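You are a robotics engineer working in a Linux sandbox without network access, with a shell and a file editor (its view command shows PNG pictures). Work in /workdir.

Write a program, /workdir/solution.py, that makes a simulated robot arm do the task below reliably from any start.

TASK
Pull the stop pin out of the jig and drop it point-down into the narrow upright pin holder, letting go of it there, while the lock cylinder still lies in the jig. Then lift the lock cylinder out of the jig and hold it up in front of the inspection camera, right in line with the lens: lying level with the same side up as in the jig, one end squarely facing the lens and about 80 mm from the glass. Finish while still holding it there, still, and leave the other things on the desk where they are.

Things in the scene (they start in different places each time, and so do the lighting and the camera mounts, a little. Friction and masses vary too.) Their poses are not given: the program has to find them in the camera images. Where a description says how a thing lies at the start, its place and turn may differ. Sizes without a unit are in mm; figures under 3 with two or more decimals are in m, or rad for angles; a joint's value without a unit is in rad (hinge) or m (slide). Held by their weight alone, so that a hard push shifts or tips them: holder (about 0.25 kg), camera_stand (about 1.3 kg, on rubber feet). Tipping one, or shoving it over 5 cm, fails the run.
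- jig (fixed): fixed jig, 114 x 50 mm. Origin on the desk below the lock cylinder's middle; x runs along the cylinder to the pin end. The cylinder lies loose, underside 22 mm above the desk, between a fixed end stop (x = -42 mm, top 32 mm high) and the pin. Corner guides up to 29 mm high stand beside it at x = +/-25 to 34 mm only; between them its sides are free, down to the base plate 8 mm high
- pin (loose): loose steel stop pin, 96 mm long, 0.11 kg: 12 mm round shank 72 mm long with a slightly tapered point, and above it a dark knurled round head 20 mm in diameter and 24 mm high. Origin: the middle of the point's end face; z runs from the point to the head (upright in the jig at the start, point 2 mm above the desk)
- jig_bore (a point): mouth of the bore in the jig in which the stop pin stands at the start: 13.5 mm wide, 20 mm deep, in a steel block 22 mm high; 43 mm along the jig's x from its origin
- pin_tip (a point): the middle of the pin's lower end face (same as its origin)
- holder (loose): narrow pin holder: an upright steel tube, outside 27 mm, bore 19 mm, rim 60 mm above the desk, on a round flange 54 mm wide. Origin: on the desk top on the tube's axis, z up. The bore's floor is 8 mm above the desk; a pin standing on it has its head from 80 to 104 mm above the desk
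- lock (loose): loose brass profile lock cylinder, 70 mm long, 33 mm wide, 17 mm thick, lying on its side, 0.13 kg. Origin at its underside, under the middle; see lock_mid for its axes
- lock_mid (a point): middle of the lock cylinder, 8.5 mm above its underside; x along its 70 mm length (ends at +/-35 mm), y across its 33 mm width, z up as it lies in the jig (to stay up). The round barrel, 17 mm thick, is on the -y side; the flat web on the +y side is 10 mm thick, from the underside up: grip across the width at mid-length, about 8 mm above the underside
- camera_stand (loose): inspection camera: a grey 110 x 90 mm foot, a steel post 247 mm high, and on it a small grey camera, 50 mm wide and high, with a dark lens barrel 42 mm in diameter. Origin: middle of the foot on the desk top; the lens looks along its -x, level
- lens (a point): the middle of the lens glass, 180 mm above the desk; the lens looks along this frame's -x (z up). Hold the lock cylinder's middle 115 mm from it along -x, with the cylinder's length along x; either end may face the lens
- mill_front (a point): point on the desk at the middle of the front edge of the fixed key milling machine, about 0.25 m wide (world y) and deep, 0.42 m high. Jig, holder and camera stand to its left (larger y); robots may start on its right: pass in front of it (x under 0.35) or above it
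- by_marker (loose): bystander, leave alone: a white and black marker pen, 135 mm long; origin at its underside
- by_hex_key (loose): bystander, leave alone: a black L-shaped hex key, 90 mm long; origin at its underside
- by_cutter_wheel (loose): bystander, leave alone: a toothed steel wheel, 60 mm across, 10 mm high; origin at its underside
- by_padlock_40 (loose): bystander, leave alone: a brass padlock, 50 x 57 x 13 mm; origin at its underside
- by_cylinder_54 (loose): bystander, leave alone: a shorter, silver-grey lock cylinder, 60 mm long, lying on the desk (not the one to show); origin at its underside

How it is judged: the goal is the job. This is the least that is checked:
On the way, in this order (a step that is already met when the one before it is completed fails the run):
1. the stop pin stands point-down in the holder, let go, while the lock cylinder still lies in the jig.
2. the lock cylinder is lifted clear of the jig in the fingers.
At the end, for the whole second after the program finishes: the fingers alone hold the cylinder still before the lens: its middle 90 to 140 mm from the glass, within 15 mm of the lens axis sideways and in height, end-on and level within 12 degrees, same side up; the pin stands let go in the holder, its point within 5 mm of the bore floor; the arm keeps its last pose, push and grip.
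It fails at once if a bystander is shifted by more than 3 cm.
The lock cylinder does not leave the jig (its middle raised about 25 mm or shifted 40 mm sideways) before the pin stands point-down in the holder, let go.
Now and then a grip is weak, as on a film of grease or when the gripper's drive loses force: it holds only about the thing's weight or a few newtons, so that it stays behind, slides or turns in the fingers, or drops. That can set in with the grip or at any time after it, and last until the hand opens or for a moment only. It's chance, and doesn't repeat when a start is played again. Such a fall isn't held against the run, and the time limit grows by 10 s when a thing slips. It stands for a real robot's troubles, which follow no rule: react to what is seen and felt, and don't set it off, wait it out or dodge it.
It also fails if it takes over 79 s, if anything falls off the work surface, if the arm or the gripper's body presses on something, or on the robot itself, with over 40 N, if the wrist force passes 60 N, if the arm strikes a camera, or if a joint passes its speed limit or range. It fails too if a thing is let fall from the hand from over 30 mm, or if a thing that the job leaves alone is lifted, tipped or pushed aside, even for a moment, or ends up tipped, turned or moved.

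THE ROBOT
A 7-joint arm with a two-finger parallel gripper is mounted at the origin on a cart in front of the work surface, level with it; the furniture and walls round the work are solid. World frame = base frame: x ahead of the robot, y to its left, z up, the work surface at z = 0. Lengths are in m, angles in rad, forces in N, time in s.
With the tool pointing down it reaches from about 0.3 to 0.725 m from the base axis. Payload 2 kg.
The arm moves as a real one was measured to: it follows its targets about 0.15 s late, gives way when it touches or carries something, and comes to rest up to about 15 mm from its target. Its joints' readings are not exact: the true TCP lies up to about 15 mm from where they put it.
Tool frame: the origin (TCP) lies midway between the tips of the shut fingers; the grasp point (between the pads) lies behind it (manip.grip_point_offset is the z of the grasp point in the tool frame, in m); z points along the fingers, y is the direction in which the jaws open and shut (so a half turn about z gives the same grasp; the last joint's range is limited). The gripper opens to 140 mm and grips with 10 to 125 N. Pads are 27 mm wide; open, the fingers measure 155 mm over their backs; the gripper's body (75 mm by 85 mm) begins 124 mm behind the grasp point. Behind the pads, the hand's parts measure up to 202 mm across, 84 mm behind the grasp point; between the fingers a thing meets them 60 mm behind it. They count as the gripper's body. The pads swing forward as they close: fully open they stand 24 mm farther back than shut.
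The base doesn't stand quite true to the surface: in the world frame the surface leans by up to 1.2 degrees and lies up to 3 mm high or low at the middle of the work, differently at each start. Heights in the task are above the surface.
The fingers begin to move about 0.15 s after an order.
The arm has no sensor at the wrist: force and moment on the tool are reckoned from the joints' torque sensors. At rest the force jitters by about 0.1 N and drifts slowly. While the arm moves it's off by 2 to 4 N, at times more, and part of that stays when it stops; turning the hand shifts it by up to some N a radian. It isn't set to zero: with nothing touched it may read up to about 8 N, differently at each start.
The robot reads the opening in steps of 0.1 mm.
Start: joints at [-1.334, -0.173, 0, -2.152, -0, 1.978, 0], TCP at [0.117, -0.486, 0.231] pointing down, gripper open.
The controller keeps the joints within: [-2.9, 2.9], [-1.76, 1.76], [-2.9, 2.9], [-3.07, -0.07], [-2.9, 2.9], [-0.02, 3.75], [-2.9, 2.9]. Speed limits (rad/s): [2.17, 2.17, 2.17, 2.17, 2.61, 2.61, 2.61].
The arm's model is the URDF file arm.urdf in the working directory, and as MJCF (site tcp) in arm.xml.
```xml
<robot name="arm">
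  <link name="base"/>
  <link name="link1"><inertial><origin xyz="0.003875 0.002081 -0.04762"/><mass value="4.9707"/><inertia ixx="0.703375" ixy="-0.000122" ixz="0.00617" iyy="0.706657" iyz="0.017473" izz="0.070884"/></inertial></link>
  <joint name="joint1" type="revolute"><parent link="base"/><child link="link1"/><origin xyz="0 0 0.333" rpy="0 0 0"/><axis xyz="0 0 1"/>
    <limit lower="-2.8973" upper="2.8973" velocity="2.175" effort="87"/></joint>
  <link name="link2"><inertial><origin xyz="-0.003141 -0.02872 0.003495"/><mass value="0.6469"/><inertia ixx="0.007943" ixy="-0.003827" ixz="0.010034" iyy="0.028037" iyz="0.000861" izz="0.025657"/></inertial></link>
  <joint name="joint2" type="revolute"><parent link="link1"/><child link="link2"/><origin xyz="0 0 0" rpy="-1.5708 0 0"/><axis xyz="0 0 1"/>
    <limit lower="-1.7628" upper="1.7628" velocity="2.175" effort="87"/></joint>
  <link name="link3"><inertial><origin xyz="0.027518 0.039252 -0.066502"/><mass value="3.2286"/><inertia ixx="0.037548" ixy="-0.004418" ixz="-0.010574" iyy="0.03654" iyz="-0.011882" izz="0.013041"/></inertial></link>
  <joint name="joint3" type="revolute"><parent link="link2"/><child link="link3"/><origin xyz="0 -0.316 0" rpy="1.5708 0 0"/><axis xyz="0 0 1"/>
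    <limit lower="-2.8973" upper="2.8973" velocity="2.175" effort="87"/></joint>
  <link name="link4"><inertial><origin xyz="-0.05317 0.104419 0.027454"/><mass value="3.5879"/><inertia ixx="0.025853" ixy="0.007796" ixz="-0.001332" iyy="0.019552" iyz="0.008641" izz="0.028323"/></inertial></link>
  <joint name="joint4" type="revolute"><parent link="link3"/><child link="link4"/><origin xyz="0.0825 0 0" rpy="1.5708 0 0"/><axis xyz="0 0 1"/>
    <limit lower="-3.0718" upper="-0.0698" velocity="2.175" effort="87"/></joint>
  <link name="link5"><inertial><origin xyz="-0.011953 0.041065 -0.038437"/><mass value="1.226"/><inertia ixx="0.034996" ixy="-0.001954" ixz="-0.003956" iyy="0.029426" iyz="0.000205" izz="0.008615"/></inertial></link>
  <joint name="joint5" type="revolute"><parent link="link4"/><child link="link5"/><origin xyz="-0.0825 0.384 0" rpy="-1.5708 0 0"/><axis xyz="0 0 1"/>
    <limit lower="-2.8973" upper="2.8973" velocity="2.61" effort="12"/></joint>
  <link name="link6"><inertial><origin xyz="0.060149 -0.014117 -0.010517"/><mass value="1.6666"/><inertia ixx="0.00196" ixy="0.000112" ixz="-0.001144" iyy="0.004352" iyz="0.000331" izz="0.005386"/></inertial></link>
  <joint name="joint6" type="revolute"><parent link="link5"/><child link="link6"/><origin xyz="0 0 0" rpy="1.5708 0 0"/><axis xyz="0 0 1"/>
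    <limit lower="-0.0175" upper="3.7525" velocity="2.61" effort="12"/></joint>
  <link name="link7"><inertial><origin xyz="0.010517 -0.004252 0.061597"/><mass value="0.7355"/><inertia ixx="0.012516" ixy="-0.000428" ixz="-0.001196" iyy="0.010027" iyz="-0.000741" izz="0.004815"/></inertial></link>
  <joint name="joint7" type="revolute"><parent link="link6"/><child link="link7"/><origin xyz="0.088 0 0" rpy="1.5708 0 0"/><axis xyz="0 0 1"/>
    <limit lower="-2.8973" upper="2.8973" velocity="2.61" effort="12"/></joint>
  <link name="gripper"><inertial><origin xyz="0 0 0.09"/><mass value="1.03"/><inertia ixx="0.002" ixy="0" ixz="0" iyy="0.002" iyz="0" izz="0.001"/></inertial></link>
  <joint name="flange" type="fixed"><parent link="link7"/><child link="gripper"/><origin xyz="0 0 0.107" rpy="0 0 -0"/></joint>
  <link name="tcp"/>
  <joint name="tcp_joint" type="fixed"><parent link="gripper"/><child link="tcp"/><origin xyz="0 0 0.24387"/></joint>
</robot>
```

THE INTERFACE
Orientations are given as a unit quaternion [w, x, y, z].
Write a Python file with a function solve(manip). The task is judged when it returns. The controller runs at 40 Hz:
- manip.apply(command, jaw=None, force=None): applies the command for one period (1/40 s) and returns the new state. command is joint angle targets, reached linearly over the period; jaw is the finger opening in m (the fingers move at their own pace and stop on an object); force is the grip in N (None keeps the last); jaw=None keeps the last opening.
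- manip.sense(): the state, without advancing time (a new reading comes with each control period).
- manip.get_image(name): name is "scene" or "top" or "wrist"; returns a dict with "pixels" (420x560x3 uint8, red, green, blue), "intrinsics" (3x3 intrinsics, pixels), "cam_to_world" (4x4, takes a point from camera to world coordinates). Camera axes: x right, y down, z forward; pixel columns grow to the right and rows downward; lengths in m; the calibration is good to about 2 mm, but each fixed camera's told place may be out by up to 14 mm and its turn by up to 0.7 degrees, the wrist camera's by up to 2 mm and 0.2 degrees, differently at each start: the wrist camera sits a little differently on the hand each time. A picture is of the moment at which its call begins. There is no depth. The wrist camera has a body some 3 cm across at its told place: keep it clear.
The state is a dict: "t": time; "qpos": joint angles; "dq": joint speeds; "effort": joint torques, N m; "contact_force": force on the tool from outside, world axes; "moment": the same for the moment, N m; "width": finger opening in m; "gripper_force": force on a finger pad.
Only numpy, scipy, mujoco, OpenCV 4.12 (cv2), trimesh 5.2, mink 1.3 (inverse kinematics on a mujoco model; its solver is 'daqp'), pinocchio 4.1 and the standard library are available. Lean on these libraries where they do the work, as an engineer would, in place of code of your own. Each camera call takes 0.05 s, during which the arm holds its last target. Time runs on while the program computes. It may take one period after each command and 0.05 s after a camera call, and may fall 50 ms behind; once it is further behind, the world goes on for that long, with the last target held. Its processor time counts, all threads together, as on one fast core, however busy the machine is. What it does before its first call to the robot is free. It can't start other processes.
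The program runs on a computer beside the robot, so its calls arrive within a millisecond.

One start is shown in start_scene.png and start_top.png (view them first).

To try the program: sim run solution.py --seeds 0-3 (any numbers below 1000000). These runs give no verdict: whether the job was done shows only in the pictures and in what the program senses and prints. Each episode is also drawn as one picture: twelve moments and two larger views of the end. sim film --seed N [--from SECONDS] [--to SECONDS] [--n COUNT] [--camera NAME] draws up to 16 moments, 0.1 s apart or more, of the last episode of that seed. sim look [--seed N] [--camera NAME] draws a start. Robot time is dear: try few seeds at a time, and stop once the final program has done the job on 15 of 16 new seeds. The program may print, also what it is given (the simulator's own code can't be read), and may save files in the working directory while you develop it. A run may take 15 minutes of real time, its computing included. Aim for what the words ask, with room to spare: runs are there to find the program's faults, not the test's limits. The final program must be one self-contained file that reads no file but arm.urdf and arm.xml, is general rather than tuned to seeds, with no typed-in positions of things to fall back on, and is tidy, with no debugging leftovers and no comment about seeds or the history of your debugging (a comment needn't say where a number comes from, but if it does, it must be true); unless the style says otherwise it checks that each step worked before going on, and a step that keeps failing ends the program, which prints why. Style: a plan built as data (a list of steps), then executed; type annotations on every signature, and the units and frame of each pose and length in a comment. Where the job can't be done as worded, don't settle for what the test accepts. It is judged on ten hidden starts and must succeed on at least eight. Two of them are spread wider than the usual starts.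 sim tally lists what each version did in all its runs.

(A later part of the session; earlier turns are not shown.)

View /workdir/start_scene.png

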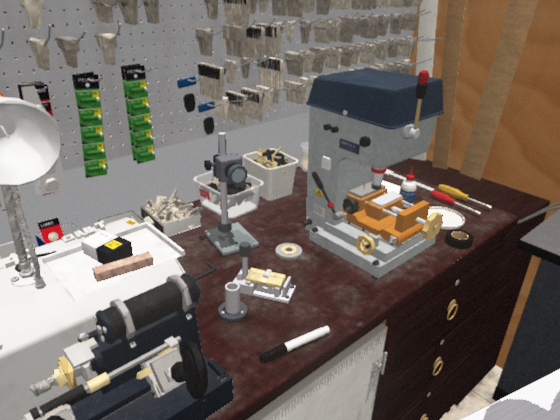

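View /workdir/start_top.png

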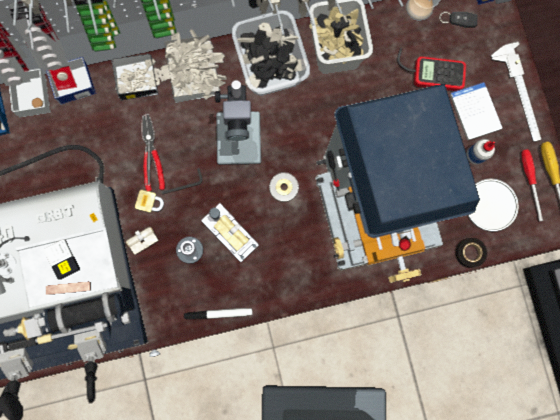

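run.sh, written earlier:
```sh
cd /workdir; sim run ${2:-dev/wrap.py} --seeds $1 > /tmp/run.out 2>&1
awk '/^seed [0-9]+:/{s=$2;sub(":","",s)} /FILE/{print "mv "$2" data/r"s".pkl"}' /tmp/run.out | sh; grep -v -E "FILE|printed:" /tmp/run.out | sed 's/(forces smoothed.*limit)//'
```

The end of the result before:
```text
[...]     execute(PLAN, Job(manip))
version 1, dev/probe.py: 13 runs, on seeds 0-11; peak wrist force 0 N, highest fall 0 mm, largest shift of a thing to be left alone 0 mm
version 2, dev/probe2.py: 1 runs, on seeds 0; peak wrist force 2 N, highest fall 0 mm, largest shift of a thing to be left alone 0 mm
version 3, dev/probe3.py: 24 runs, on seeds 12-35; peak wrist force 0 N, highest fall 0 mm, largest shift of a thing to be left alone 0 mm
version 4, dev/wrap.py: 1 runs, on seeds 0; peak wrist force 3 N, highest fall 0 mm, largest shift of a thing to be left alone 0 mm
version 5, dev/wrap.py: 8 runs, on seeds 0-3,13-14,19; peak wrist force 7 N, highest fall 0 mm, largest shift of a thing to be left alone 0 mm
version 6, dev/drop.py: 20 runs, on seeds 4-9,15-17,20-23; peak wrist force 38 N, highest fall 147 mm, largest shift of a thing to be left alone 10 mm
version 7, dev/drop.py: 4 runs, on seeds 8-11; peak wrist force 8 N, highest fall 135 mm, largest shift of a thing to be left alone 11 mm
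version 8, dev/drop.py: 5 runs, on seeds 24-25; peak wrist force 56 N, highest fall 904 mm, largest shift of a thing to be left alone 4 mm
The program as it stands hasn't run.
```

```bash
cd /workdir && cp solution.py dev/solution_pre_tidy.py && cat > dev/tidy.py <<'EOF'
s = open('solution.py').read()
def rep(a, b):
    global s
    assert s.count(a) == 1, (s.count(a), a)
    s = s.replace(a, b)

rep('"""The pin or the lock cylinder is not where it was thought to be, and the fingers are empty."""',
    '"""The pin or the lock cylinder is not held up by the fingers, and has to be found and gripped afresh."""')
rep('''# Parts in mm, in each thing's frame as the task text gives it (for the lock cylinder: lock_mid).''',
    '''# The parts as the cameras see them: mm, in each thing's frame of the task text (for the lock cylinder: lock_mid).''')
rep("BORDER = 64  # px of blank margin round the edge maps: the widest search window",
    "BORDER = 128  # px of blank margin round the edge maps: more than a search window is wide")
rep("xx + yy - across), 2 * self.BORDER))", "xx + yy - across), self.BORDER))")
rep("np.round(pixels) + 2 * self.BORDER - window", "np.round(pixels) + self.BORDER - window")
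rep('"""Normal equations for the shift (m) and turn (rad, world axes) that put the shape on edges within `trust` px."""',
    '"""Normal equations for the shift (m) and turn (rad) of the world pose `at` onto edges within `trust` px."""')
rep('"""Freedom for View.fit: shift', '"""Freedom for `fit`: shift')
rep('''    """Pose from a position''', '''    """Pose from a position''')

# grid moves to the geometry section
a = s.index("def grid("); b = s.index("# ------------------------------------------------------------------------------------ the plan")
grid = s[a:b]; s = s[:a] + s[b:]
rep("# -------------------------------------------------------------------------------------- shapes", grid + "# -------------------------------------------------------------------------------------- shapes")

rep("""    # Spheres round the arm's links: body, middle (m, that body's frame), radius (m).""",
    """    # Spheres round the arm's links and the wrist camera: body, middle (m, that body's frame), radius (m).""")
rep("- 1.0 * self.trim)", "- self.trim)")
rep('''    @property
    def readings(self) -> Array:
''', '''    @property
    def readings(self) -> Array:
        """Joint angles as read (rad)."""
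''')
rep('''    def opening(self) -> float:
''', '''    def opening(self) -> float:
        """Gap between the fingers (m)."""
''')
rep('"""Wait, for at most 1 s, until `point` (m, tool frame) rests within `tolerance` (m) of its place, seen from above."""',
    '"""Wait up to 1 s for `point` (m, tool frame) to rest within `tolerance` (m, world x and y) of its place."""')
rep('''    def move(self, target: Pose, speed: float = 0.45, rest: float = 0.3, until: Callable[[], bool] = bool) -> bool:
        """Move straight to `target` (world frame) at up to `speed` (m/s); True if `until` stopped the move."""''',
'''    def move(self, target: Pose, speed: float = 0.45, rest: float = 0.3,
             until: Callable[[], bool] | None = None) -> bool:
        """Move straight to `target` (world frame) at up to `speed` (m/s), then `rest` (s); True if cut short."""''')
rep("            if until():", "            if until and until():")
rep('''FALLEN_PIN_HOLDS = [STOP_PIN._replace(handle=(0, 0, z), width=0.012, opening=0.024) for z in (0.054, 0.03)] + [FALLEN_PIN]''',
'''FALLEN_PIN_HOLDS = [*(STOP_PIN._replace(handle=(0, 0, z), width=0.012, opening=0.024) for z in (0.054, 0.03)),
                    FALLEN_PIN]''')
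rep('''"""The share of the fingers' footprint beside the resting item that is bare desk; -1 if they were stopped there."""''',
    '''"""The share of the fingers' footprint beside the resting item that is bare desk; -1 if it proved blocked."""''')
rep('''        return np.linalg.inv(tool) @ (slipped.pose if slipped.score > score(views, item.shape, steady) + 0.06 else steady)''',
'''        has_slipped = slipped.score > score(views, item.shape, steady) + 0.06
        return np.linalg.inv(tool) @ (slipped.pose if has_slipped else steady)''')
rep('''"""The world pose nearest `tool` with the pin (`held`, tool frame) upright, `height` (m) up the holder's axis."""''',
    '''"""World pose nearest `tool` with the pin (`held`, tool frame) upright, `height` (m) up the holder's axis."""''')
rep('''        """Tool poses (world frame) `rise` (m) above and at the pin, for the best yaw, pitch (rad, jig frame) and cost."""''',
'''        """Tool poses (world frame) `rise` (m) above and at the pin. `ways`: yaw, pitch (rad, jig frame) and cost."""''')
rep('''        """Tool poses (world frame) above and at the cylinder; the hand leans only to keep off the mill, here or at the lens."""''',
'''        """Tool poses (world frame) above and at the cylinder; the hand leans only as far as the mill forces it to."""''')

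# units and frames
rep('''        view, freedom = self.first_top.view, loose(0.01, 0, 0.01, 0.1)
        rounds = [view.slide(HOLDER, guess, 15) for guess in grid((0.3, 0.7), (0.05, 0.5), 0.05, 0)]''',
'''        view, freedom = self.first_top.view, loose(0.01, 0, 0.01, 0.1)
        # The grids are areas to search (m, world frame), with search windows in px.
        rounds = [view.slide(HOLDER, guess, 15) for guess in grid((0.3, 0.7), (0.05, 0.5), 0.05, 0)]''')
rep('''        lens = self.estimate.thing("stand") @ LENS
''', '''        lens = self.estimate.thing("stand") @ LENS  # world frame
''')
rep('''        flat = self.estimate.desk() @ pose((*at[:2, 3], 0), heading(at[:3, 0])) @ CYLINDER.lying
''', '''        flat = self.estimate.desk() @ pose((*at[:2, 3], 0), heading(at[:3, 0])) @ CYLINDER.lying  # world frame
''')
rep('''        at = self.rest_pose()
        beside''', '''        at = self.rest_pose()  # world frame
        beside''')
rep('''        tool = self.arm.tool
        if np.linalg.norm((tool - grasp)''', '''        tool = self.arm.tool  # world frame, as are all poses below but `held`
        if np.linalg.norm((tool - grasp)''')
rep('''        tool, handle = self.arm.tool, carry(self.held, item.handle)  # handle: m, tool frame
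''', '''        tool = self.arm.tool  # world frame, as are the item's poses tried below
        handle = carry(self.held, item.handle)  # m, tool frame
''')
rep('''        rest, options = self.rest_pose(), []
''', '''        rest, options = self.rest_pose(), []  # world frame, as are the tool's poses below
''')
rep('''        start = self.arm.tool
        up = self.estimate.desk()[:3, 2]
''', '''        start, up = self.arm.tool, self.estimate.desk()[:3, 2]  # world frame
''')
rep('''        holder = self.estimate.thing("holder")
        turn = Rotation.align_vectors([holder[:3, 2]], [(tool @ held)[:3, 2]])[0].as_rotvec()
''', '''        holder = self.estimate.thing("holder")  # world frame
        turn = Rotation.align_vectors([holder[:3, 2]], [(tool @ held)[:3, 2]])[0].as_rotvec()  # rad, world axes
''')

# merge lay_clear into lay_pin_clear
a = s.index("    def lay_clear("); b = s.index("    def back_off(")
s = s[:a] + s[b:]
rep('''        self.take(hold, *self.lying_pin_grasps(hold, (0.0, -0.25, 0.25, -0.5)), 0.04)
        self.lay_clear(hold, [pose(yaw=yaw) @ hold.lying for yaw in (3.0, 4.3)])
''', '''        self.take(hold, *self.lying_pin_grasps(hold, (0.0, -0.25, 0.25, -0.5)))
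        rise = 0.12  # m
        desk, lifted = self.estimate.desk(), moved(self.arm.tool, rise * UP)  # world frame, as are the poses below
        attitudes = [pose(yaw=yaw) @ hold.lying for yaw in (3.0, 4.3)]  # a spot's frame
        places = [desk @ spot @ at for spot in grid((0.44, 0.64), (0.12, 0.42), 0.02, 0) for at in attitudes]
        room = self.bare_desk(np.vstack([carry(at, PIN.points[::12]) for at in places]))  # px
        barest = np.argsort(-room.reshape(len(places), -1).min(axis=1))[:100:2]
        tools = [places[i] @ np.linalg.inv(self.held) for i in barest]
        *_, down = self.choose(
            Option([(lifted, hold.width), (moved(tool, 0.1 * UP), hold.width), (tool, hold.opening)], 0.002 * rank)
            for rank, tool in enumerate(tools))
        self.lift(hold, rise)
        self.set_rest_pose(down @ self.held)
        self.put_down(hold)
        self.blocked.clear()
        self.back_off(hold)
''')
rep("def take(self, item: Item, above: Pose, grasp: Pose, standoff: float) -> None:", "def take(self, item: Item, above: Pose, grasp: Pose, standoff: float = 0.04) -> None:")
rep('''            slim = heading(self.mill[:3, 0]) + 0.3 - heading(self.estimate.thing("jig")[:3, 0])
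''', '''            slim = heading(self.mill[:3, 0]) + 0.3 - heading(self.estimate.thing("jig")[:3, 0])  # rad, jig frame
''')
rep("self.take(STOP_PIN, *self.pin_grasps(STOP_PIN, ways, 0.075), 0.05)", "self.take(STOP_PIN, *self.pin_grasps(STOP_PIN, ways, rise=0.075), standoff=0.05)  # m, along world z")
rep("self.take(FALLEN_PIN, *self.lying_pin_grasps(FALLEN_PIN, STANDING_UP_LEANS), 0.04)", "self.take(FALLEN_PIN, *self.lying_pin_grasps(FALLEN_PIN, STANDING_UP_LEANS))")
rep("self.lift(STOP_PIN, 0.085 if self.pin_is_upright() else 0.14)", "self.lift(STOP_PIN, 0.085 if self.pin_is_upright() else 0.14)  # m; a lying pin needs room to swing upright")
rep('''        for spin in np.arange(-3.0, 3.1, 0.3):
''', '''        for spin in np.arange(-3.0, 3.1, 0.3):  # rad; the tool's poses below are in m, in the world frame
''')
rep("over, down = (self.over_holder(turned, self.held, height) for height in (PIN_CARRY_HEIGHT, 0.008))",
    "over, down = (self.over_holder(turned, self.held, z) for z in (PIN_CARRY_HEIGHT, PIN_IN_HOLDER[2, 3]))")
rep('''    def insert_pin(self) -> None:
        over = self.over_holder(self.arm.tool, self.held, PIN_CARRY_HEIGHT)
''', '''    def insert_pin(self) -> None:
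        """Centre the pin's point over the bore and lower it until it is felt to stand on the floor."""
        over = self.over_holder(self.arm.tool, self.held, PIN_CARRY_HEIGHT)  # world frame
''')
rep('''        jig = self.estimate.thing("jig")  # the hand may hide the pin: look again with it over the jig
        self.arm.move(*self.choose(Option([(jig @ hand_down((0, aside, 0.16), 0), STOP_PIN.opening)], 0.1 * aside)
                                   for aside in (0, 0.03, 0.06)))
''', '''        jig = self.estimate.thing("jig")  # world frame; the hand may hide the pin, so look again with it over the jig
        self.arm.move(*self.choose(Option([(jig @ hand_down((0, aside, 0.16), 0), STOP_PIN.opening)], 0.1 * aside)
                                   for aside in (0, 0.03, 0.06)))  # m, jig frame
''')
rep("            above, grasp = self.lock_grasps(hold)\n", "            above, grasp = self.lock_grasps(hold)  # world frame\n")
rep("self.take(hold, above, grasp, 0.04)", "self.take(hold, above, grasp)")
rep('''    def show_lock(self) -> None:
        (target,) = self.choose([Option([(self.on_show(self.held), CYLINDER.width)], 0)])
''', '''    def show_lock(self) -> None:
        """Hold the cylinder before the lens, and watch that it sits still in the fingers."""
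        (target,) = self.choose([Option([(self.on_show(self.held), CYLINDER.width)], 0)])  # world frame
''')
rep('''        at = self.arm.tool @ self.held
        if np.linalg.norm(at[:3, 3] - wanted''', '''        at = self.arm.tool @ self.held  # world frame
        if np.linalg.norm(at[:3, 3] - wanted''')

# one place for "has it dropped"
rep('''    def carry_to(self, item: Item, target: Pose, speed: float, rest: float = 0.3) -> None:''',
'''    def check_holding(self, item: Item) -> None:
        if not self.holding(item):
            raise Lost(f"the {item.name} slipped out of the fingers")

    def carry_to(self, item: Item, target: Pose, speed: float, rest: float = 0.3) -> None:''')
rep('''        if not self.holding(item):
            raise Lost(f"the {item.name} slipped out of the fingers")
        tool = self.arm.tool''', '''        self.check_holding(item)
        tool = self.arm.tool''')
rep('''        if not self.holding(STOP_PIN):
            raise Lost("the pin slipped out of the fingers")
''', '''        self.check_holding(STOP_PIN)
''')
rep('''        if failing:
            self.put_down(CYLINDER)''', '''        self.check_holding(CYLINDER)
        if failing:
            self.put_down(CYLINDER)''')
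open('solution.py', 'w').write(s)
EOF
python dev/tidy.py && awk 'length>120{print FILENAME": "FNR": "length}' solution.py; python -m pyflakes solution.py 2>&1 | head; python -c "import solution"; OMP_NUM_THREADS=1 python dev/t14.py | tail -5
```

```text
multiprocessing.pool.RemoteTraceback: 
"""
Traceback (most recent call last):
  File "/workdir/dev/t14.py", line 22, in go
    try: f()
         ~^^
  File "/workdir/solution.py", line 1166, in grip_pin
    self.take(STOP_PIN, *self.pin_grasps(STOP_PIN, ways, rise=0.075), standoff=0.05)  # m, along world z
    ~~~~~~~~~^^^^^^^^^^^^^^^^^^^^^^^^^^^^^^^^^^^^^^^^^^^^^^^^^^^^^^^^^^^^^^^^^^^^^^^
TypeError: mk.<locals>.take() got an unexpected keyword argument 'standoff'
"""

The above exception was the direct cause of the following exception:

Traceback (most recent call last):
  File "/workdir/dev/t14.py", line 27, in <module>
    R=[r for r in P.map(go,range(300)) if r];print(len(R));print('\n'.join(sorted(R)))
                  ~~~~~^^^^^^^^^^^^^^^
TypeError: mk.<locals>.take() got an unexpected keyword argument 'standoff'
```

```bash
cd /workdir && grep -n "def take" dev/*.py; sed -i -E 's/def take\(([^)]*)\)/def take(\1,**k)/' dev/t14.py; grep -n "def take" dev/t14.py dev/t1*.py; sim run solution.py --seeds 100-103
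```

```text
dev/solution_pre_tidy.py:967:    def take(self, item: Item, above: Pose, grasp: Pose, standoff: float) -> None:
dev/t13.py:12:    def take(item,above,grasp,so): J.arm.move(above);J.arm.move(grasp);J.held=np.linalg.inv(grasp)@J.rest_pose();J.stage='place'
dev/tidy.py:118:rep("def take(self, item: Item, above: Pose, grasp: Pose, standoff: float) -> None:", "def take(self, item: Item, above: Pose, grasp: Pose, standoff: float = 0.04) -> None:")
dev/t13.py:12:    def take(item,above,grasp,so): J.arm.move(above);J.arm.move(grasp);J.held=np.linalg.inv(grasp)@J.rest_pose();J.stage='place'
seed 100: ran (39.08 s, 2.25 s of it while the program computed)
  peaks (forces smoothed over 0.04 s; joint_speed as a share of its limit): {'wrist_N': 7.06, 'joint_speed': 0.55}
  printed:
      0.1 s  survey
      1.3 s  pass mill
      4.9 s  look over desk
      6.7 s  look at stand
      8.8 s  find pin
      8.8 s  grip pin
     13.4 s  lift pin
     15.5 s  carry pin
     17.7 s  insert pin
     20.6 s  release pin
     22.6 s  find lock
     22.6 s  grip lock
    'grip lock' failed: the fingers press the lock cylinder with only 11 N.
     27.6 s  find lock
     29.7 s  grip lock
     33.2 s  lift lock
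     35.4 s  show lock
    Done: the pin is in its holder and the lock cylinder is before the lens.
seed 101: ran (33.14 s, 1.87 s of it while the program computed)
  peaks (forces smoothed over 0.04 s; joint_speed as a share of its limit): {'wrist_N': 5.64, 'joint_speed': 0.55}
  printed:
      0.1 s  survey
      0.9 s  pass mill
      4.5 s  look over desk
      6.3 s  look at stand
      8.7 s  find pin
      8.7 s  grip pin
     13.4 s  lift pin
     15.6 s  carry pin
     17.5 s  insert pin
     20.2 s  release pin
     22.3 s  find lock
     22.3 s  grip lock
     27.1 s  lift lock
     29.4 s  show lock
    Done: the pin is in its holder and the lock cylinder is before the lens.
seed 102: ran (32.24 s, 1.84 s of it while the program computed)
  peaks (forces smoothed over 0.04 s; joint_speed as a share of its limit): {'wrist_N': 3.56, 'joint_speed': 0.59}
  printed:
      0.1 s  survey
      1.2 s  pass mill
      4.7 s  look over desk
      6.7 s  look at stand
      8.4 s  find pin
      8.4 s  grip pin
     13.0 s  lift pin
     15.1 s  carry pin
     16.8 s  insert pin
     19.5 s  release pin
     21.6 s  find lock
     21.6 s  grip lock
     26.1 s  lift lock
     28.4 s  show lock
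    Done: the pin is in its holder and the lock cylinder is before the lens.
seed 103: ran (32.9 s, 2.05 s of it while the program computed)
  peaks (forces smoothed over 0.04 s; joint_speed as a share of its limit): {'wrist_N': 6.48, 'joint_speed': 0.55}
  printed:
      0.1 s  survey
      1.2 s  pass mill
      4.8 s  look over desk
      6.6 s  look at stand
      8.7 s  find pin
      8.7 s  grip pin
     13.5 s  lift pin
     15.6 s  carry pin
     17.4 s  insert pin
     20.2 s  release pin
     22.2 s  find lock
     22.2 s  grip lock
     26.9 s  lift lock
     29.2 s  show lock
    Done: the pin is in its holder and the lock cylinder is before the lens.
seed 100 drawn, picture: /workdir/pics/film_80_100.png
seed 101 drawn, picture: /workdir/pics/film_80_101.png
seed 102 drawn, picture: /workdir/pics/film_80_102.png
seed 103 drawn, picture: /workdir/pics/film_80_103.png
4 run
```

View /workdir/pics/film_80_100.png

```bash
cd /workdir && sed -i 's/def take(item,above,grasp,so)/def take(item,above,grasp,standoff=0)/' dev/t13.py && OMP_NUM_THREADS=1 python dev/t14.py | tail -5; python -c "
import cv2;print(cv2.imread('pics/film_80_100.png').shape)"
```

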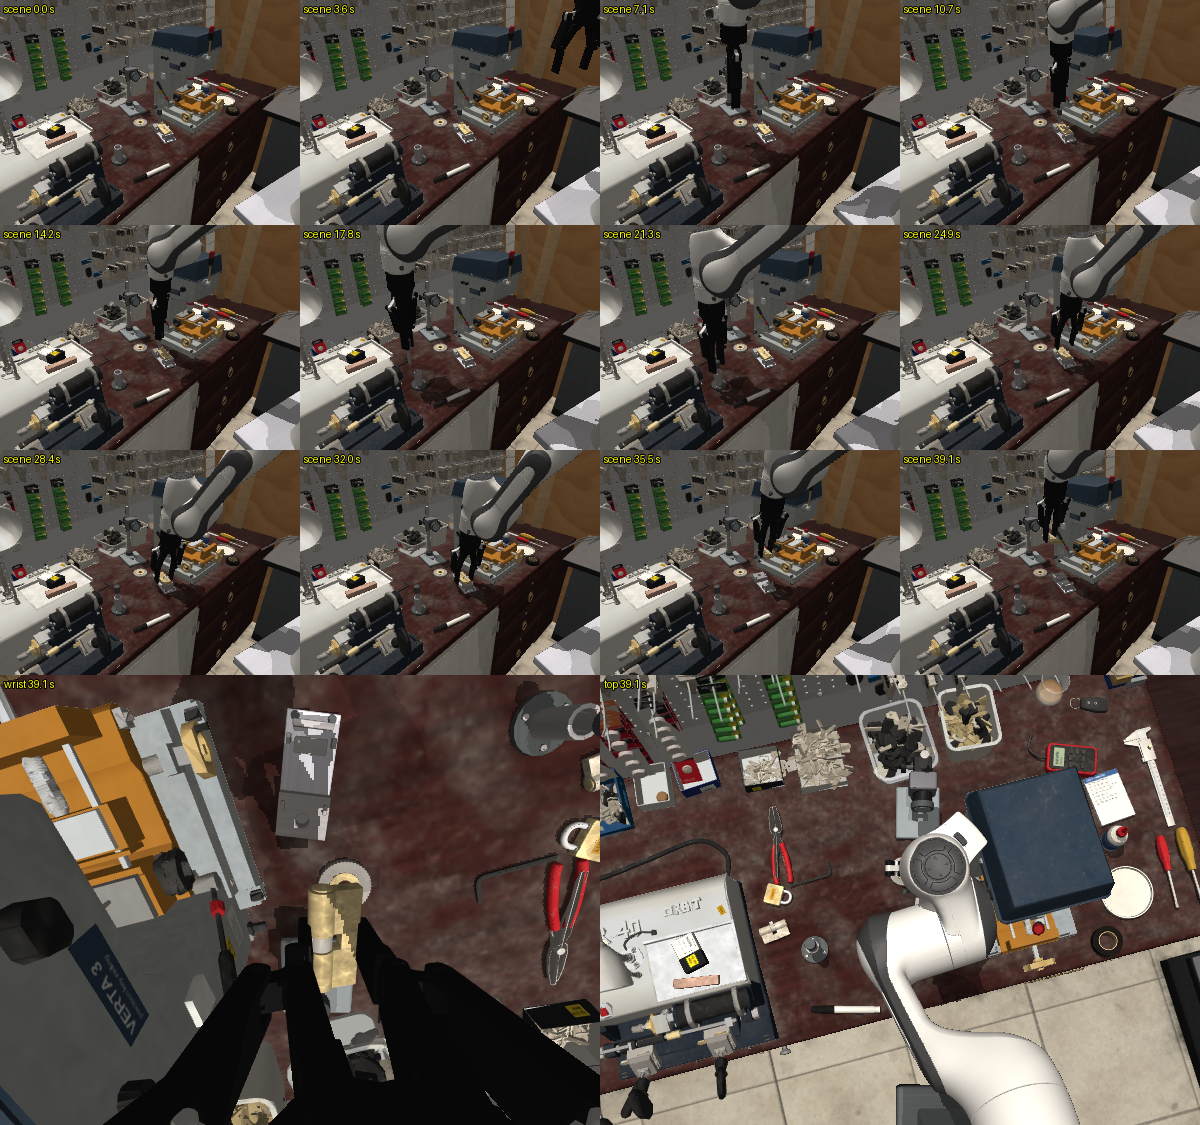

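```text
0

(1125, 1200, 3)
```

```bash
cd /workdir && cat > dev/ends.py <<'EOF'
import sys,glob,cv2,numpy as np,os
rows=[]
for s in sys.argv[1:]:
    f=max(glob.glob(f'pics/film_*_{s}.png'),key=os.path.getmtime); im=cv2.imread(f)
    sc=cv2.resize(im[450:675,900:1200],(600,450),interpolation=cv2.INTER_CUBIC)
    r=np.hstack([sc,im[675:]]); cv2.putText(r,s,(10,60),0,1,(0,255,0),2); rows.append(r)
cv2.imwrite('pics/ends.png',np.vstack(rows))
EOF
python dev/ends.py 101 102 103
```

View /workdir/pics/ends.png

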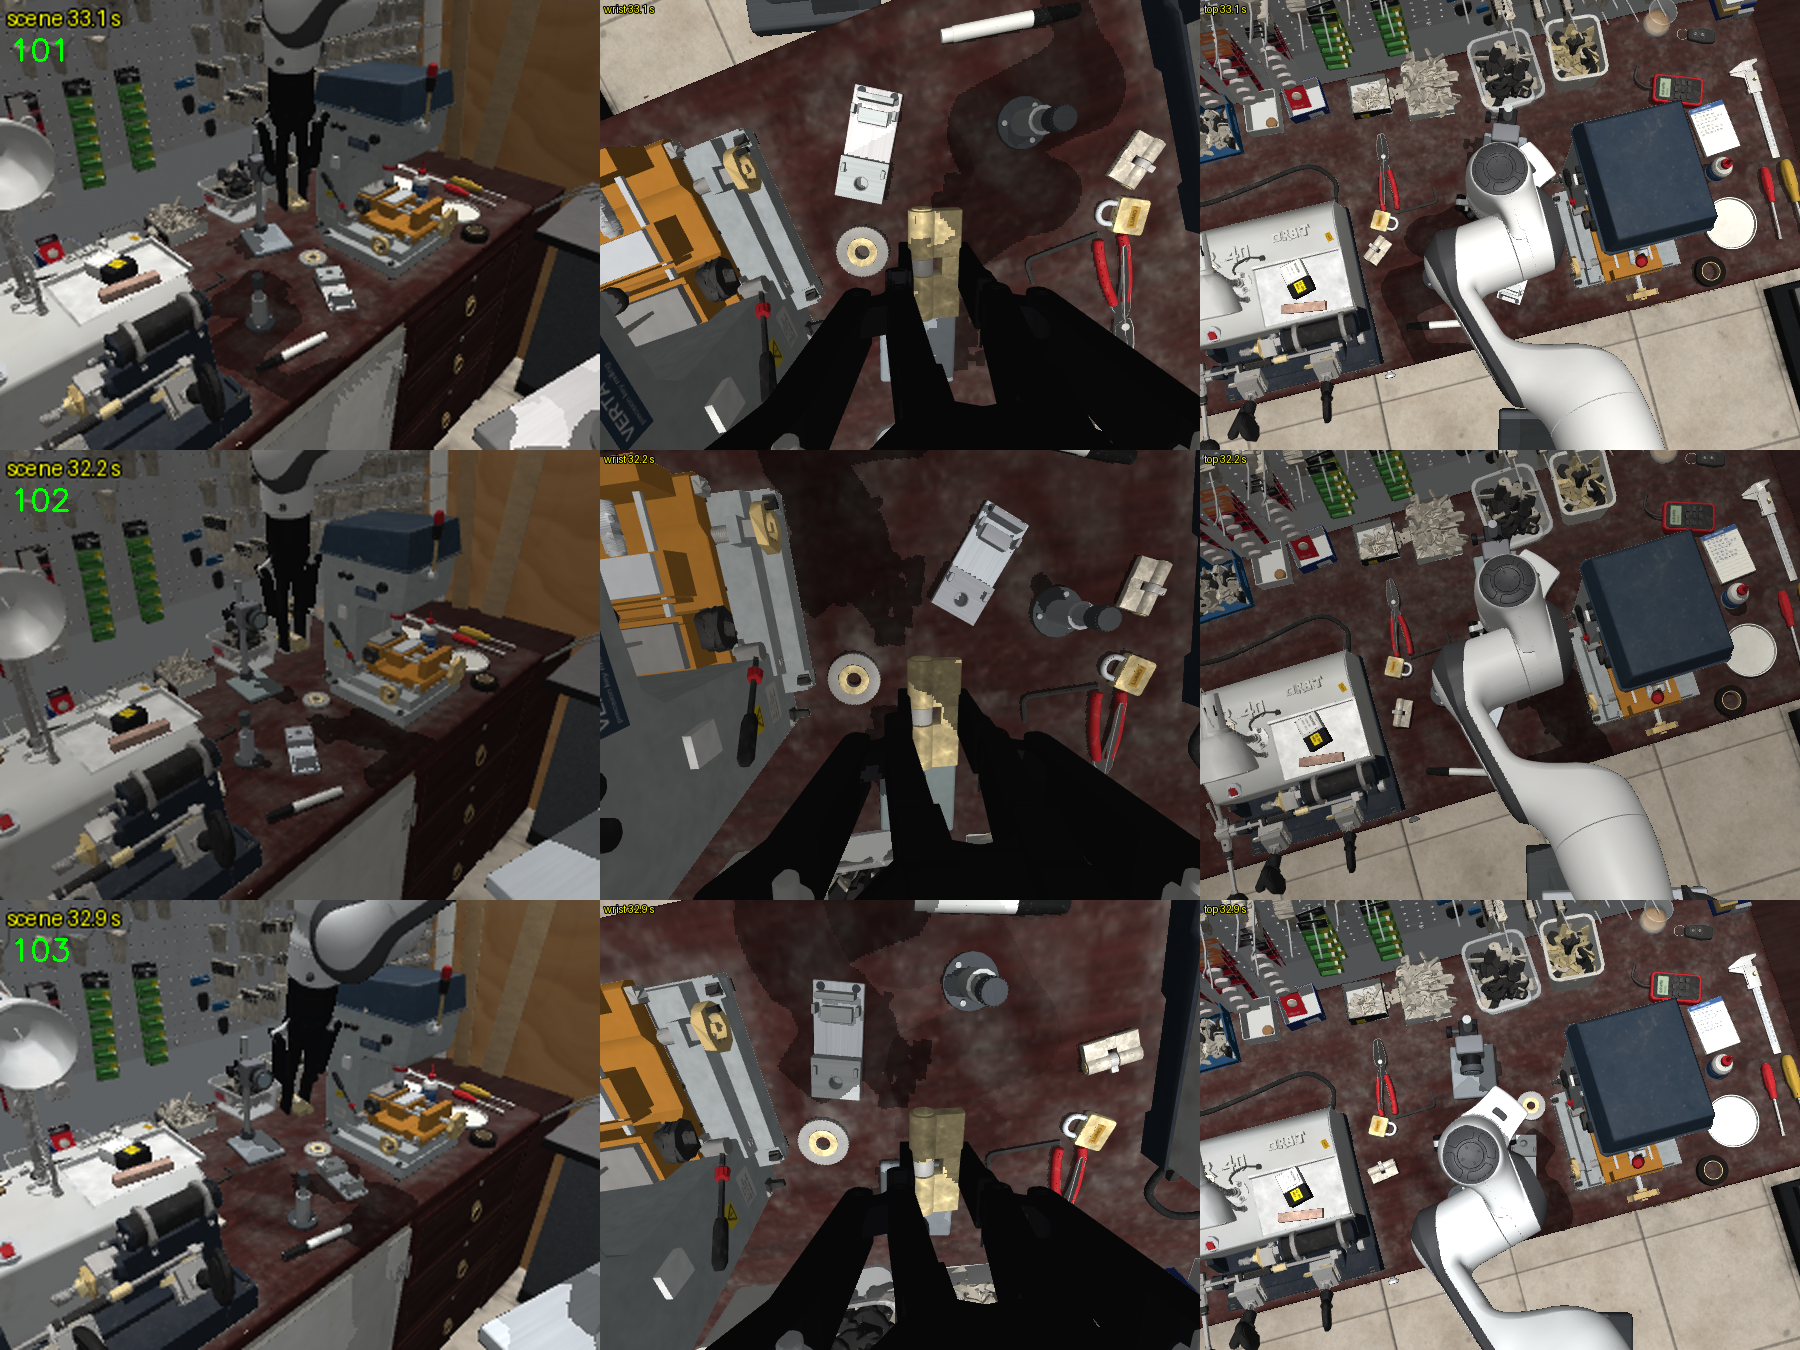

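```bash
cd /workdir && sim run solution.py --seeds 104-107 > data/v104.txt; grep -vE "^ +[0-9.]+ s  " data/v104.txt; python dev/ends.py 104 105 106 107
```

View /workdir/pics/ends.png

```text
seed 104: ran (33.01 s, 2.13 s of it while the program computed)
  peaks (forces smoothed over 0.04 s; joint_speed as a share of its limit): {'wrist_N': 5.72, 'joint_speed': 0.55}
  printed:
    Done: the pin is in its holder and the lock cylinder is before the lens.
seed 105: ran (32.71 s, 1.96 s of it while the program computed)
  peaks (forces smoothed over 0.04 s; joint_speed as a share of its limit): {'wrist_N': 6.5, 'joint_speed': 0.56}
  printed:
    Done: the pin is in its holder and the lock cylinder is before the lens.
seed 106: stopped at 79.00 s: out of time (79.0 s, 6.65 s of it while the program computed)
  peaks (forces smoothed over 0.04 s; joint_speed as a share of its limit): {'wrist_N': 5.39, 'joint_speed': 0.58}
  printed:
    'release pin' failed: the cameras do not show the pin standing in the holder.
    'lift pin' failed: the pin does not come up with the fingers.
    'lay pin clear' failed: the wrist camera does not show the pin.
    'lay pin clear' failed: the wrist camera does not show the pin.
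    'lay pin clear' failed: the wrist camera does not show the pin.
seed 107: ran (32.47 s, 2.1 s of it while the program computed)
  peaks (forces smoothed over 0.04 s; joint_speed as a share of its limit): {'wrist_N': 4.72, 'joint_speed': 0.56}
  printed:
    Done: the pin is in its holder and the lock cylinder is before the lens.
seed 104 drawn, picture: /workdir/pics/film_84_104.png
seed 105 drawn, picture: /workdir/pics/film_84_105.png
seed 106 drawn, picture: /workdir/pics/film_84_106.png
seed 107 drawn, picture: /workdir/pics/film_84_107.png
4 run
```

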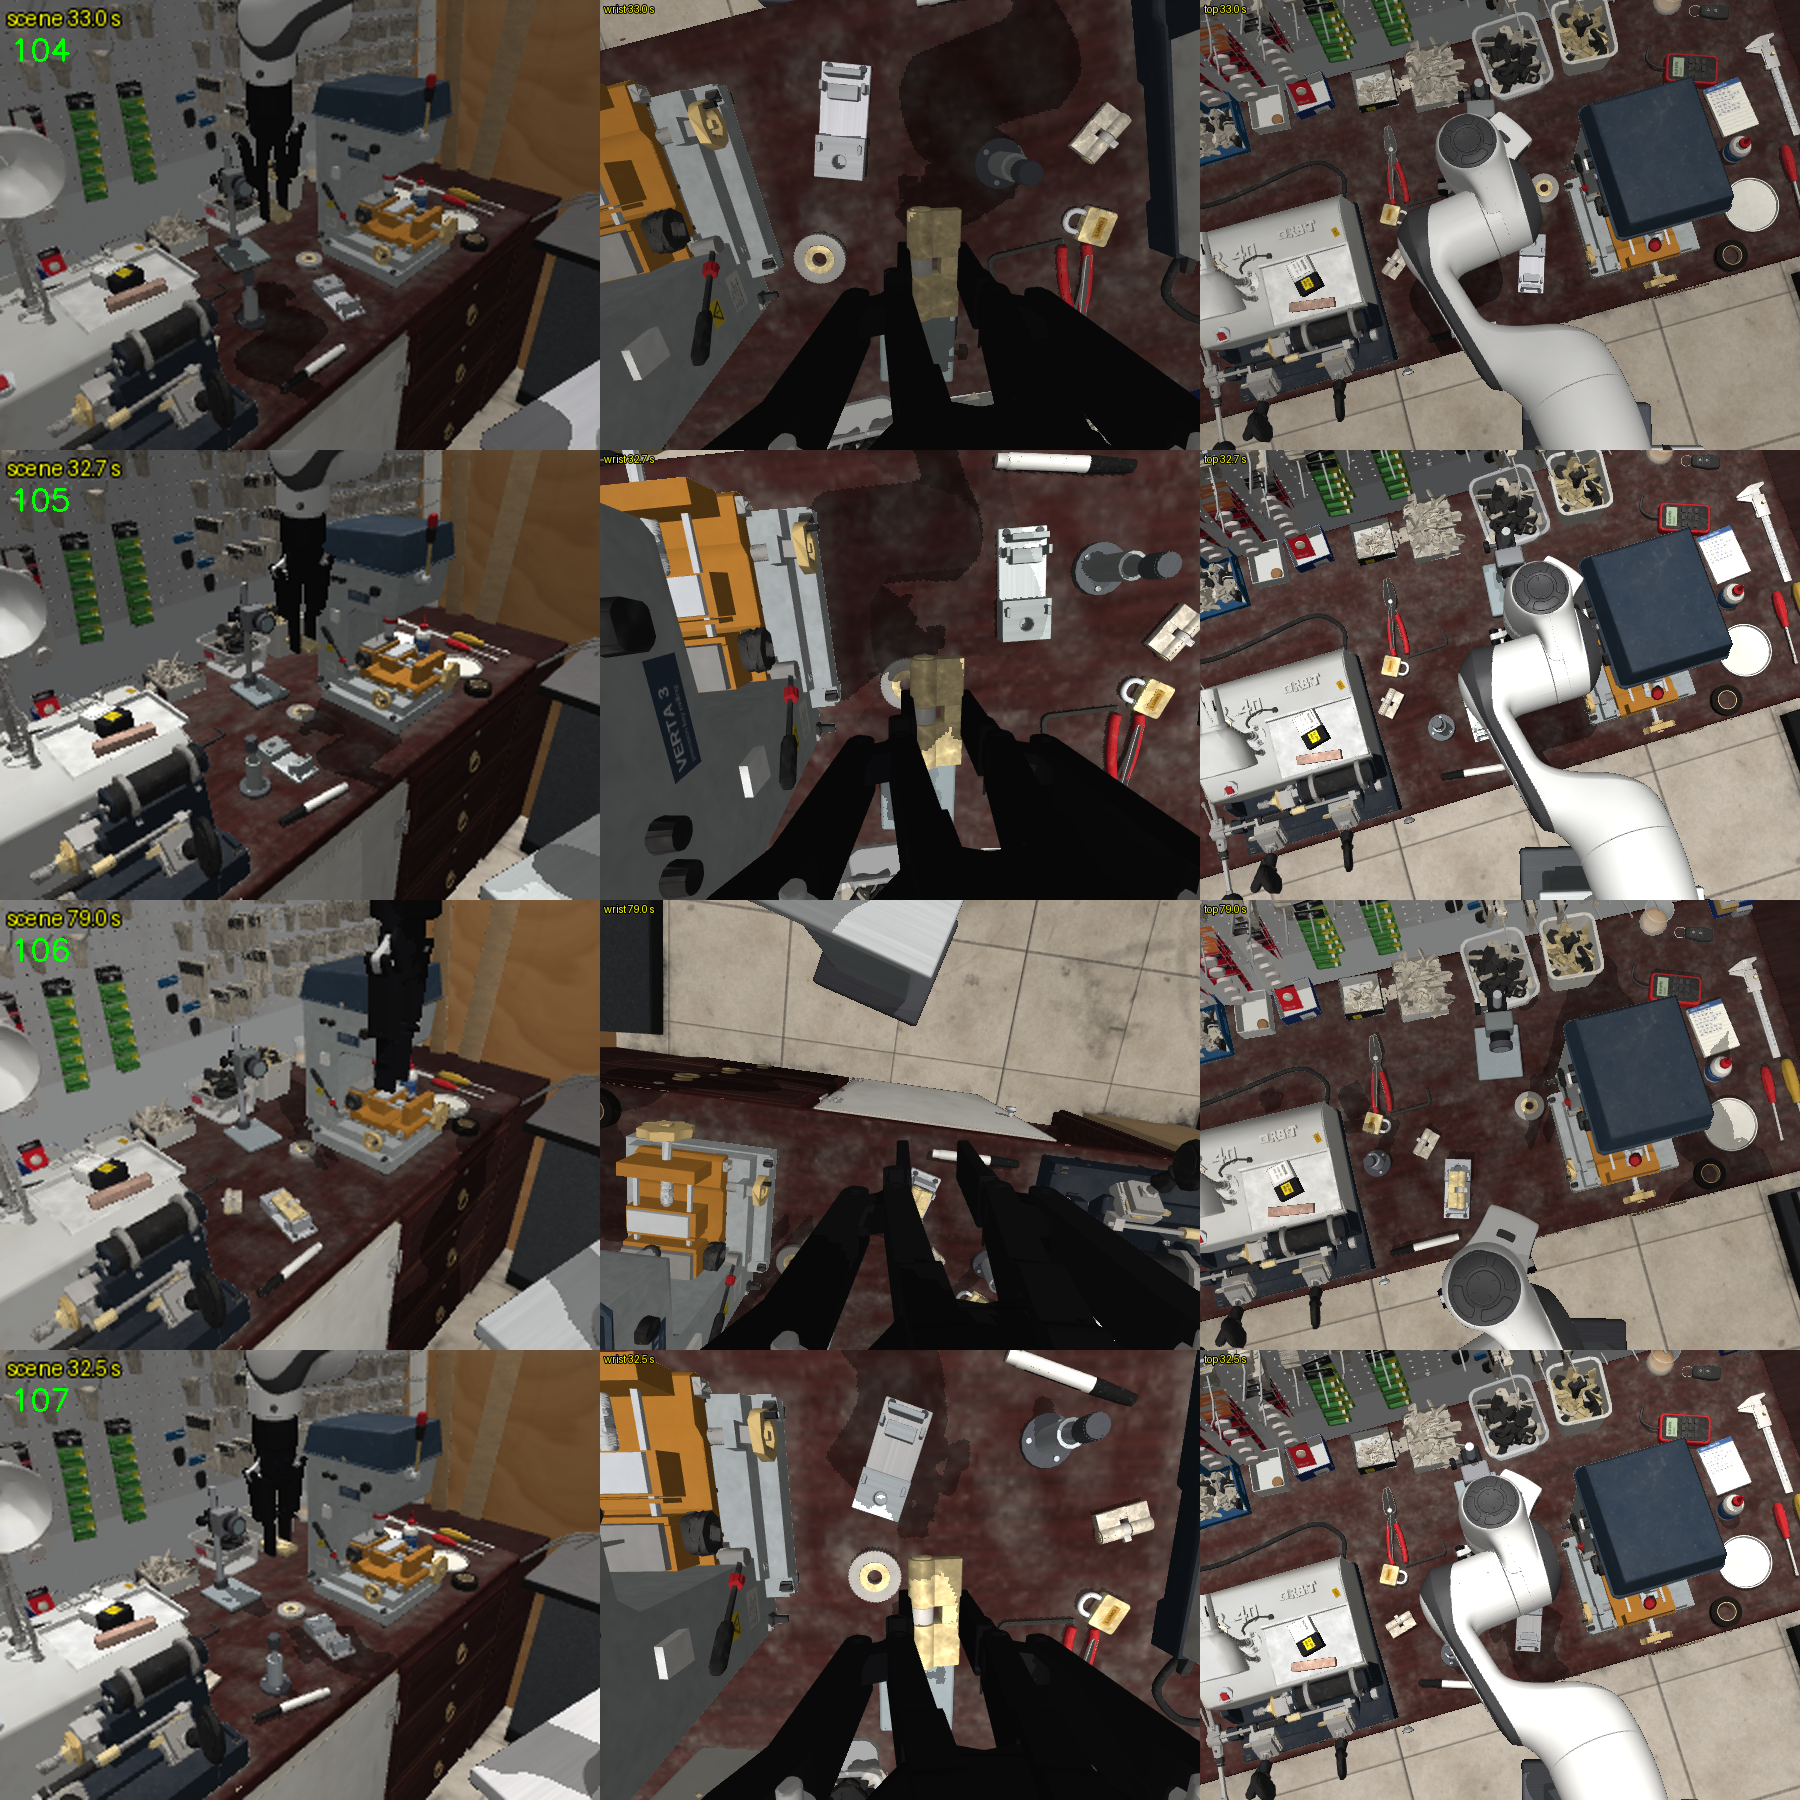

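```bash
cd /workdir && awk '/seed 106:/,/seed 107:/' data/v104.txt; cat dev/wrap.py dev/run.sh dev/show.py; ls dev; time sim look --seed 1000 --camera top
```

View /workdir/pics/film_84_106.png

```text
seed 106: stopped at 79.00 s: out of time (79.0 s, 6.65 s of it while the program computed)
  peaks (forces smoothed over 0.04 s; joint_speed as a share of its limit): {'wrist_N': 5.39, 'joint_speed': 0.58}
  printed:
      0.1 s  survey
      0.9 s  pass mill
      4.4 s  look over desk
      6.3 s  look at stand
      8.2 s  find pin
      8.2 s  grip pin
     12.9 s  lift pin
     15.1 s  carry pin
     16.9 s  insert pin
     19.8 s  release pin
    'release pin' failed: the cameras do not show the pin standing in the holder.
     23.9 s  find pin
     30.3 s  grip pin
     36.1 s  lift pin
    'lift pin' failed: the pin does not come up with the fingers.
     38.7 s  find pin
     46.1 s  lay pin clear
    'lay pin clear' failed: the wrist camera does not show the pin.
     50.1 s  find pin
     58.5 s  lay pin clear
    'lay pin clear' failed: the wrist camera does not show the pin.
     62.5 s  find pin
     70.9 s  lay pin clear
    'lay pin clear' failed: the wrist camera does not show the pin.
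     74.9 s  find pin
seed 107: ran (32.47 s, 2.1 s of it while the program computed)
# runs solution.py with logging of states, pictures and fits
import pickle,time,types,sys,os,traceback,numpy as np
S=types.ModuleType('sol');sys.modules['sol']=S;exec(compile(open('solution.py').read(),'solution.py','exec'),S.__dict__)
np.set_printoptions(precision=1,suppress=True,linewidth=170)
NAMES={id(v):k for k,v in S.__dict__.items() if isinstance(v,S.Shape)}
def solve(manip,hook=None):
    L=dict(log=[],ims=[],fits=[],learn=[],out=[]);J=[]
    class M:
        grip_point_offset=manip.grip_point_offset
        def sense(s): return manip.sense()
        def apply(s,q,**k):
            if hook and J: k=hook(J[0],L,k)
            st=manip.apply(q,**k);L['log'].append((np.array(q),st,J[0].arm.wanted[1],k));return st
        def get_image(s,n):
            st=manip.sense();im=manip.get_image(n);im=dict(im,s=st,name=n,k=len(L['ims']));L['ims'].append(im);return im
    vi,vf,ji,le,bf=S.View.__init__,S.fit,S.Job.__init__,S.Estimate.learn,S.best_fit;inner=[0]
    def init(s,im,*a,**k): vi(s,im,*a,**k);s.k=im['k']
    def rec(vs,sh,m,tag):
        for s in vs: L['fits'].append((s.k,NAMES.get(id(sh)),s.camera.copy(),m.pose,m.score,J[0].arm.tool,J[0].estimate.state.copy(),tag,J[0].held.copy()))
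        return m
    def find(vs,sh,*a,**k):
        m=vf(vs,sh,*a,**k);return m if inner[0] else rec(vs,sh,m,'fit')
    def best(vs,sh,*a,**k):
        inner[0]=1;m=bf(vs,sh,*a,**k);inner[0]=0;return rec(vs,sh,m,'best')
    def jinit(s,m): J.append(s);ji(s,m)
    def learn(s,n,m,shot):
        r=le(s,n,m,shot)
        if not r: print('   rejected',n,shot.name)
        return r
    def pr(*a): L['out'].append(' '.join(map(str,a)))
    S.View.__init__,S.fit,S.Job.__init__,S.Estimate.learn,S.print,S.best_fit=init,find,jinit,learn,pr,best
    m=M()
    try: S.solve(m)
    except Exception: traceback.print_exc(file=sys.stdout)
    finally:
        j=J[0];L.update(state=j.estimate.state,held=j.held,mill=j.mill)
        print(' | '.join(o.strip() for o in L['out']))
        try:
            L['tool']=j.arm.tool
            for n in('scene','top','wrist'): m.get_image(n)
        except BaseException: pass
        f='data/run_%d.pkl'%int(time.time()*1e6);pickle.dump(L,open(f,'wb'));print('FILE',f)
        S.View.__init__,S.fit,S.Job.__init__,S.Estimate.learn,S.best_fit=vi,vf,ji,le,bf
cd /workdir; sim run ${2:-dev/wrap.py} --seeds $1 > /tmp/run.out 2>&1
awk '/^seed [0-9]+:/{s=$2;sub(":","",s)} /FILE/{print "mv "$2" data/r"s".pkl"}' /tmp/run.out | sh; grep -v -E "FILE|printed:" /tmp/run.out | sed 's/(forces smoothed.*limit)//'
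import sys,pickle;sys.path[:0]=['.','dev']
import solution as S;from solution import *;from viz import *
np.set_printoptions(precision=1,suppress=True,linewidth=170)
L=pickle.load(open('data/r%s.pkl'%sys.argv[1],'rb'));I=[];last=0;t0=float(sys.argv[2]) if len(sys.argv)>2 else 0;t1=float(sys.argv[3]) if len(sys.argv)>3 else 999
for k,n,C,P,sc,T,x,tag,held in L['fits']:
    im=L['ims'][k]
    if not t0<=im['s']['t']<=t1: continue
    H=np.linalg.inv(T)@P
    if not np.array_equal(P,last): print(tag,'%4.1f'%im['s']['t'],im['name'],n,'%.2f'%sc,P[:3,3]*1000,np.degrees(P[:2,2]),'tool',H[:3,3]*1000,np.degrees(H[:2,2]),'w%.1f'%(im['s']['width']*1000))
    last=P;I.append(label(crop(im,View(im,C),[(getattr(S,n),P)],230,18),'%.1f %s %.2f'%(im['s']['t'],n,sc)))
print(L['state'][:28]*1000)
sheet(I,8)
a_vision.py
cases
ctl.py
drop.py
ed.py
ends.py
fin.py
geo.py
ident.py
ov.py
plant.py
plant2.py
probe.py
probe2.py
probe3.py
run.sh
show.py
solution_pre_tidy.py
summ.py
t1.py
t10.py
t11.py
t12.py
t13.py
t14.py
t2.py
t3.py
t4.py
t5.py
t6.py
t7.py
t8.py
t9.py
tidy.py
tri.py
trk.py
viz.py
wrap.py
picture: /workdir/pics/look_4.png

real	0m5.716s
user	0m0.049s
sys	0m0.015s
```

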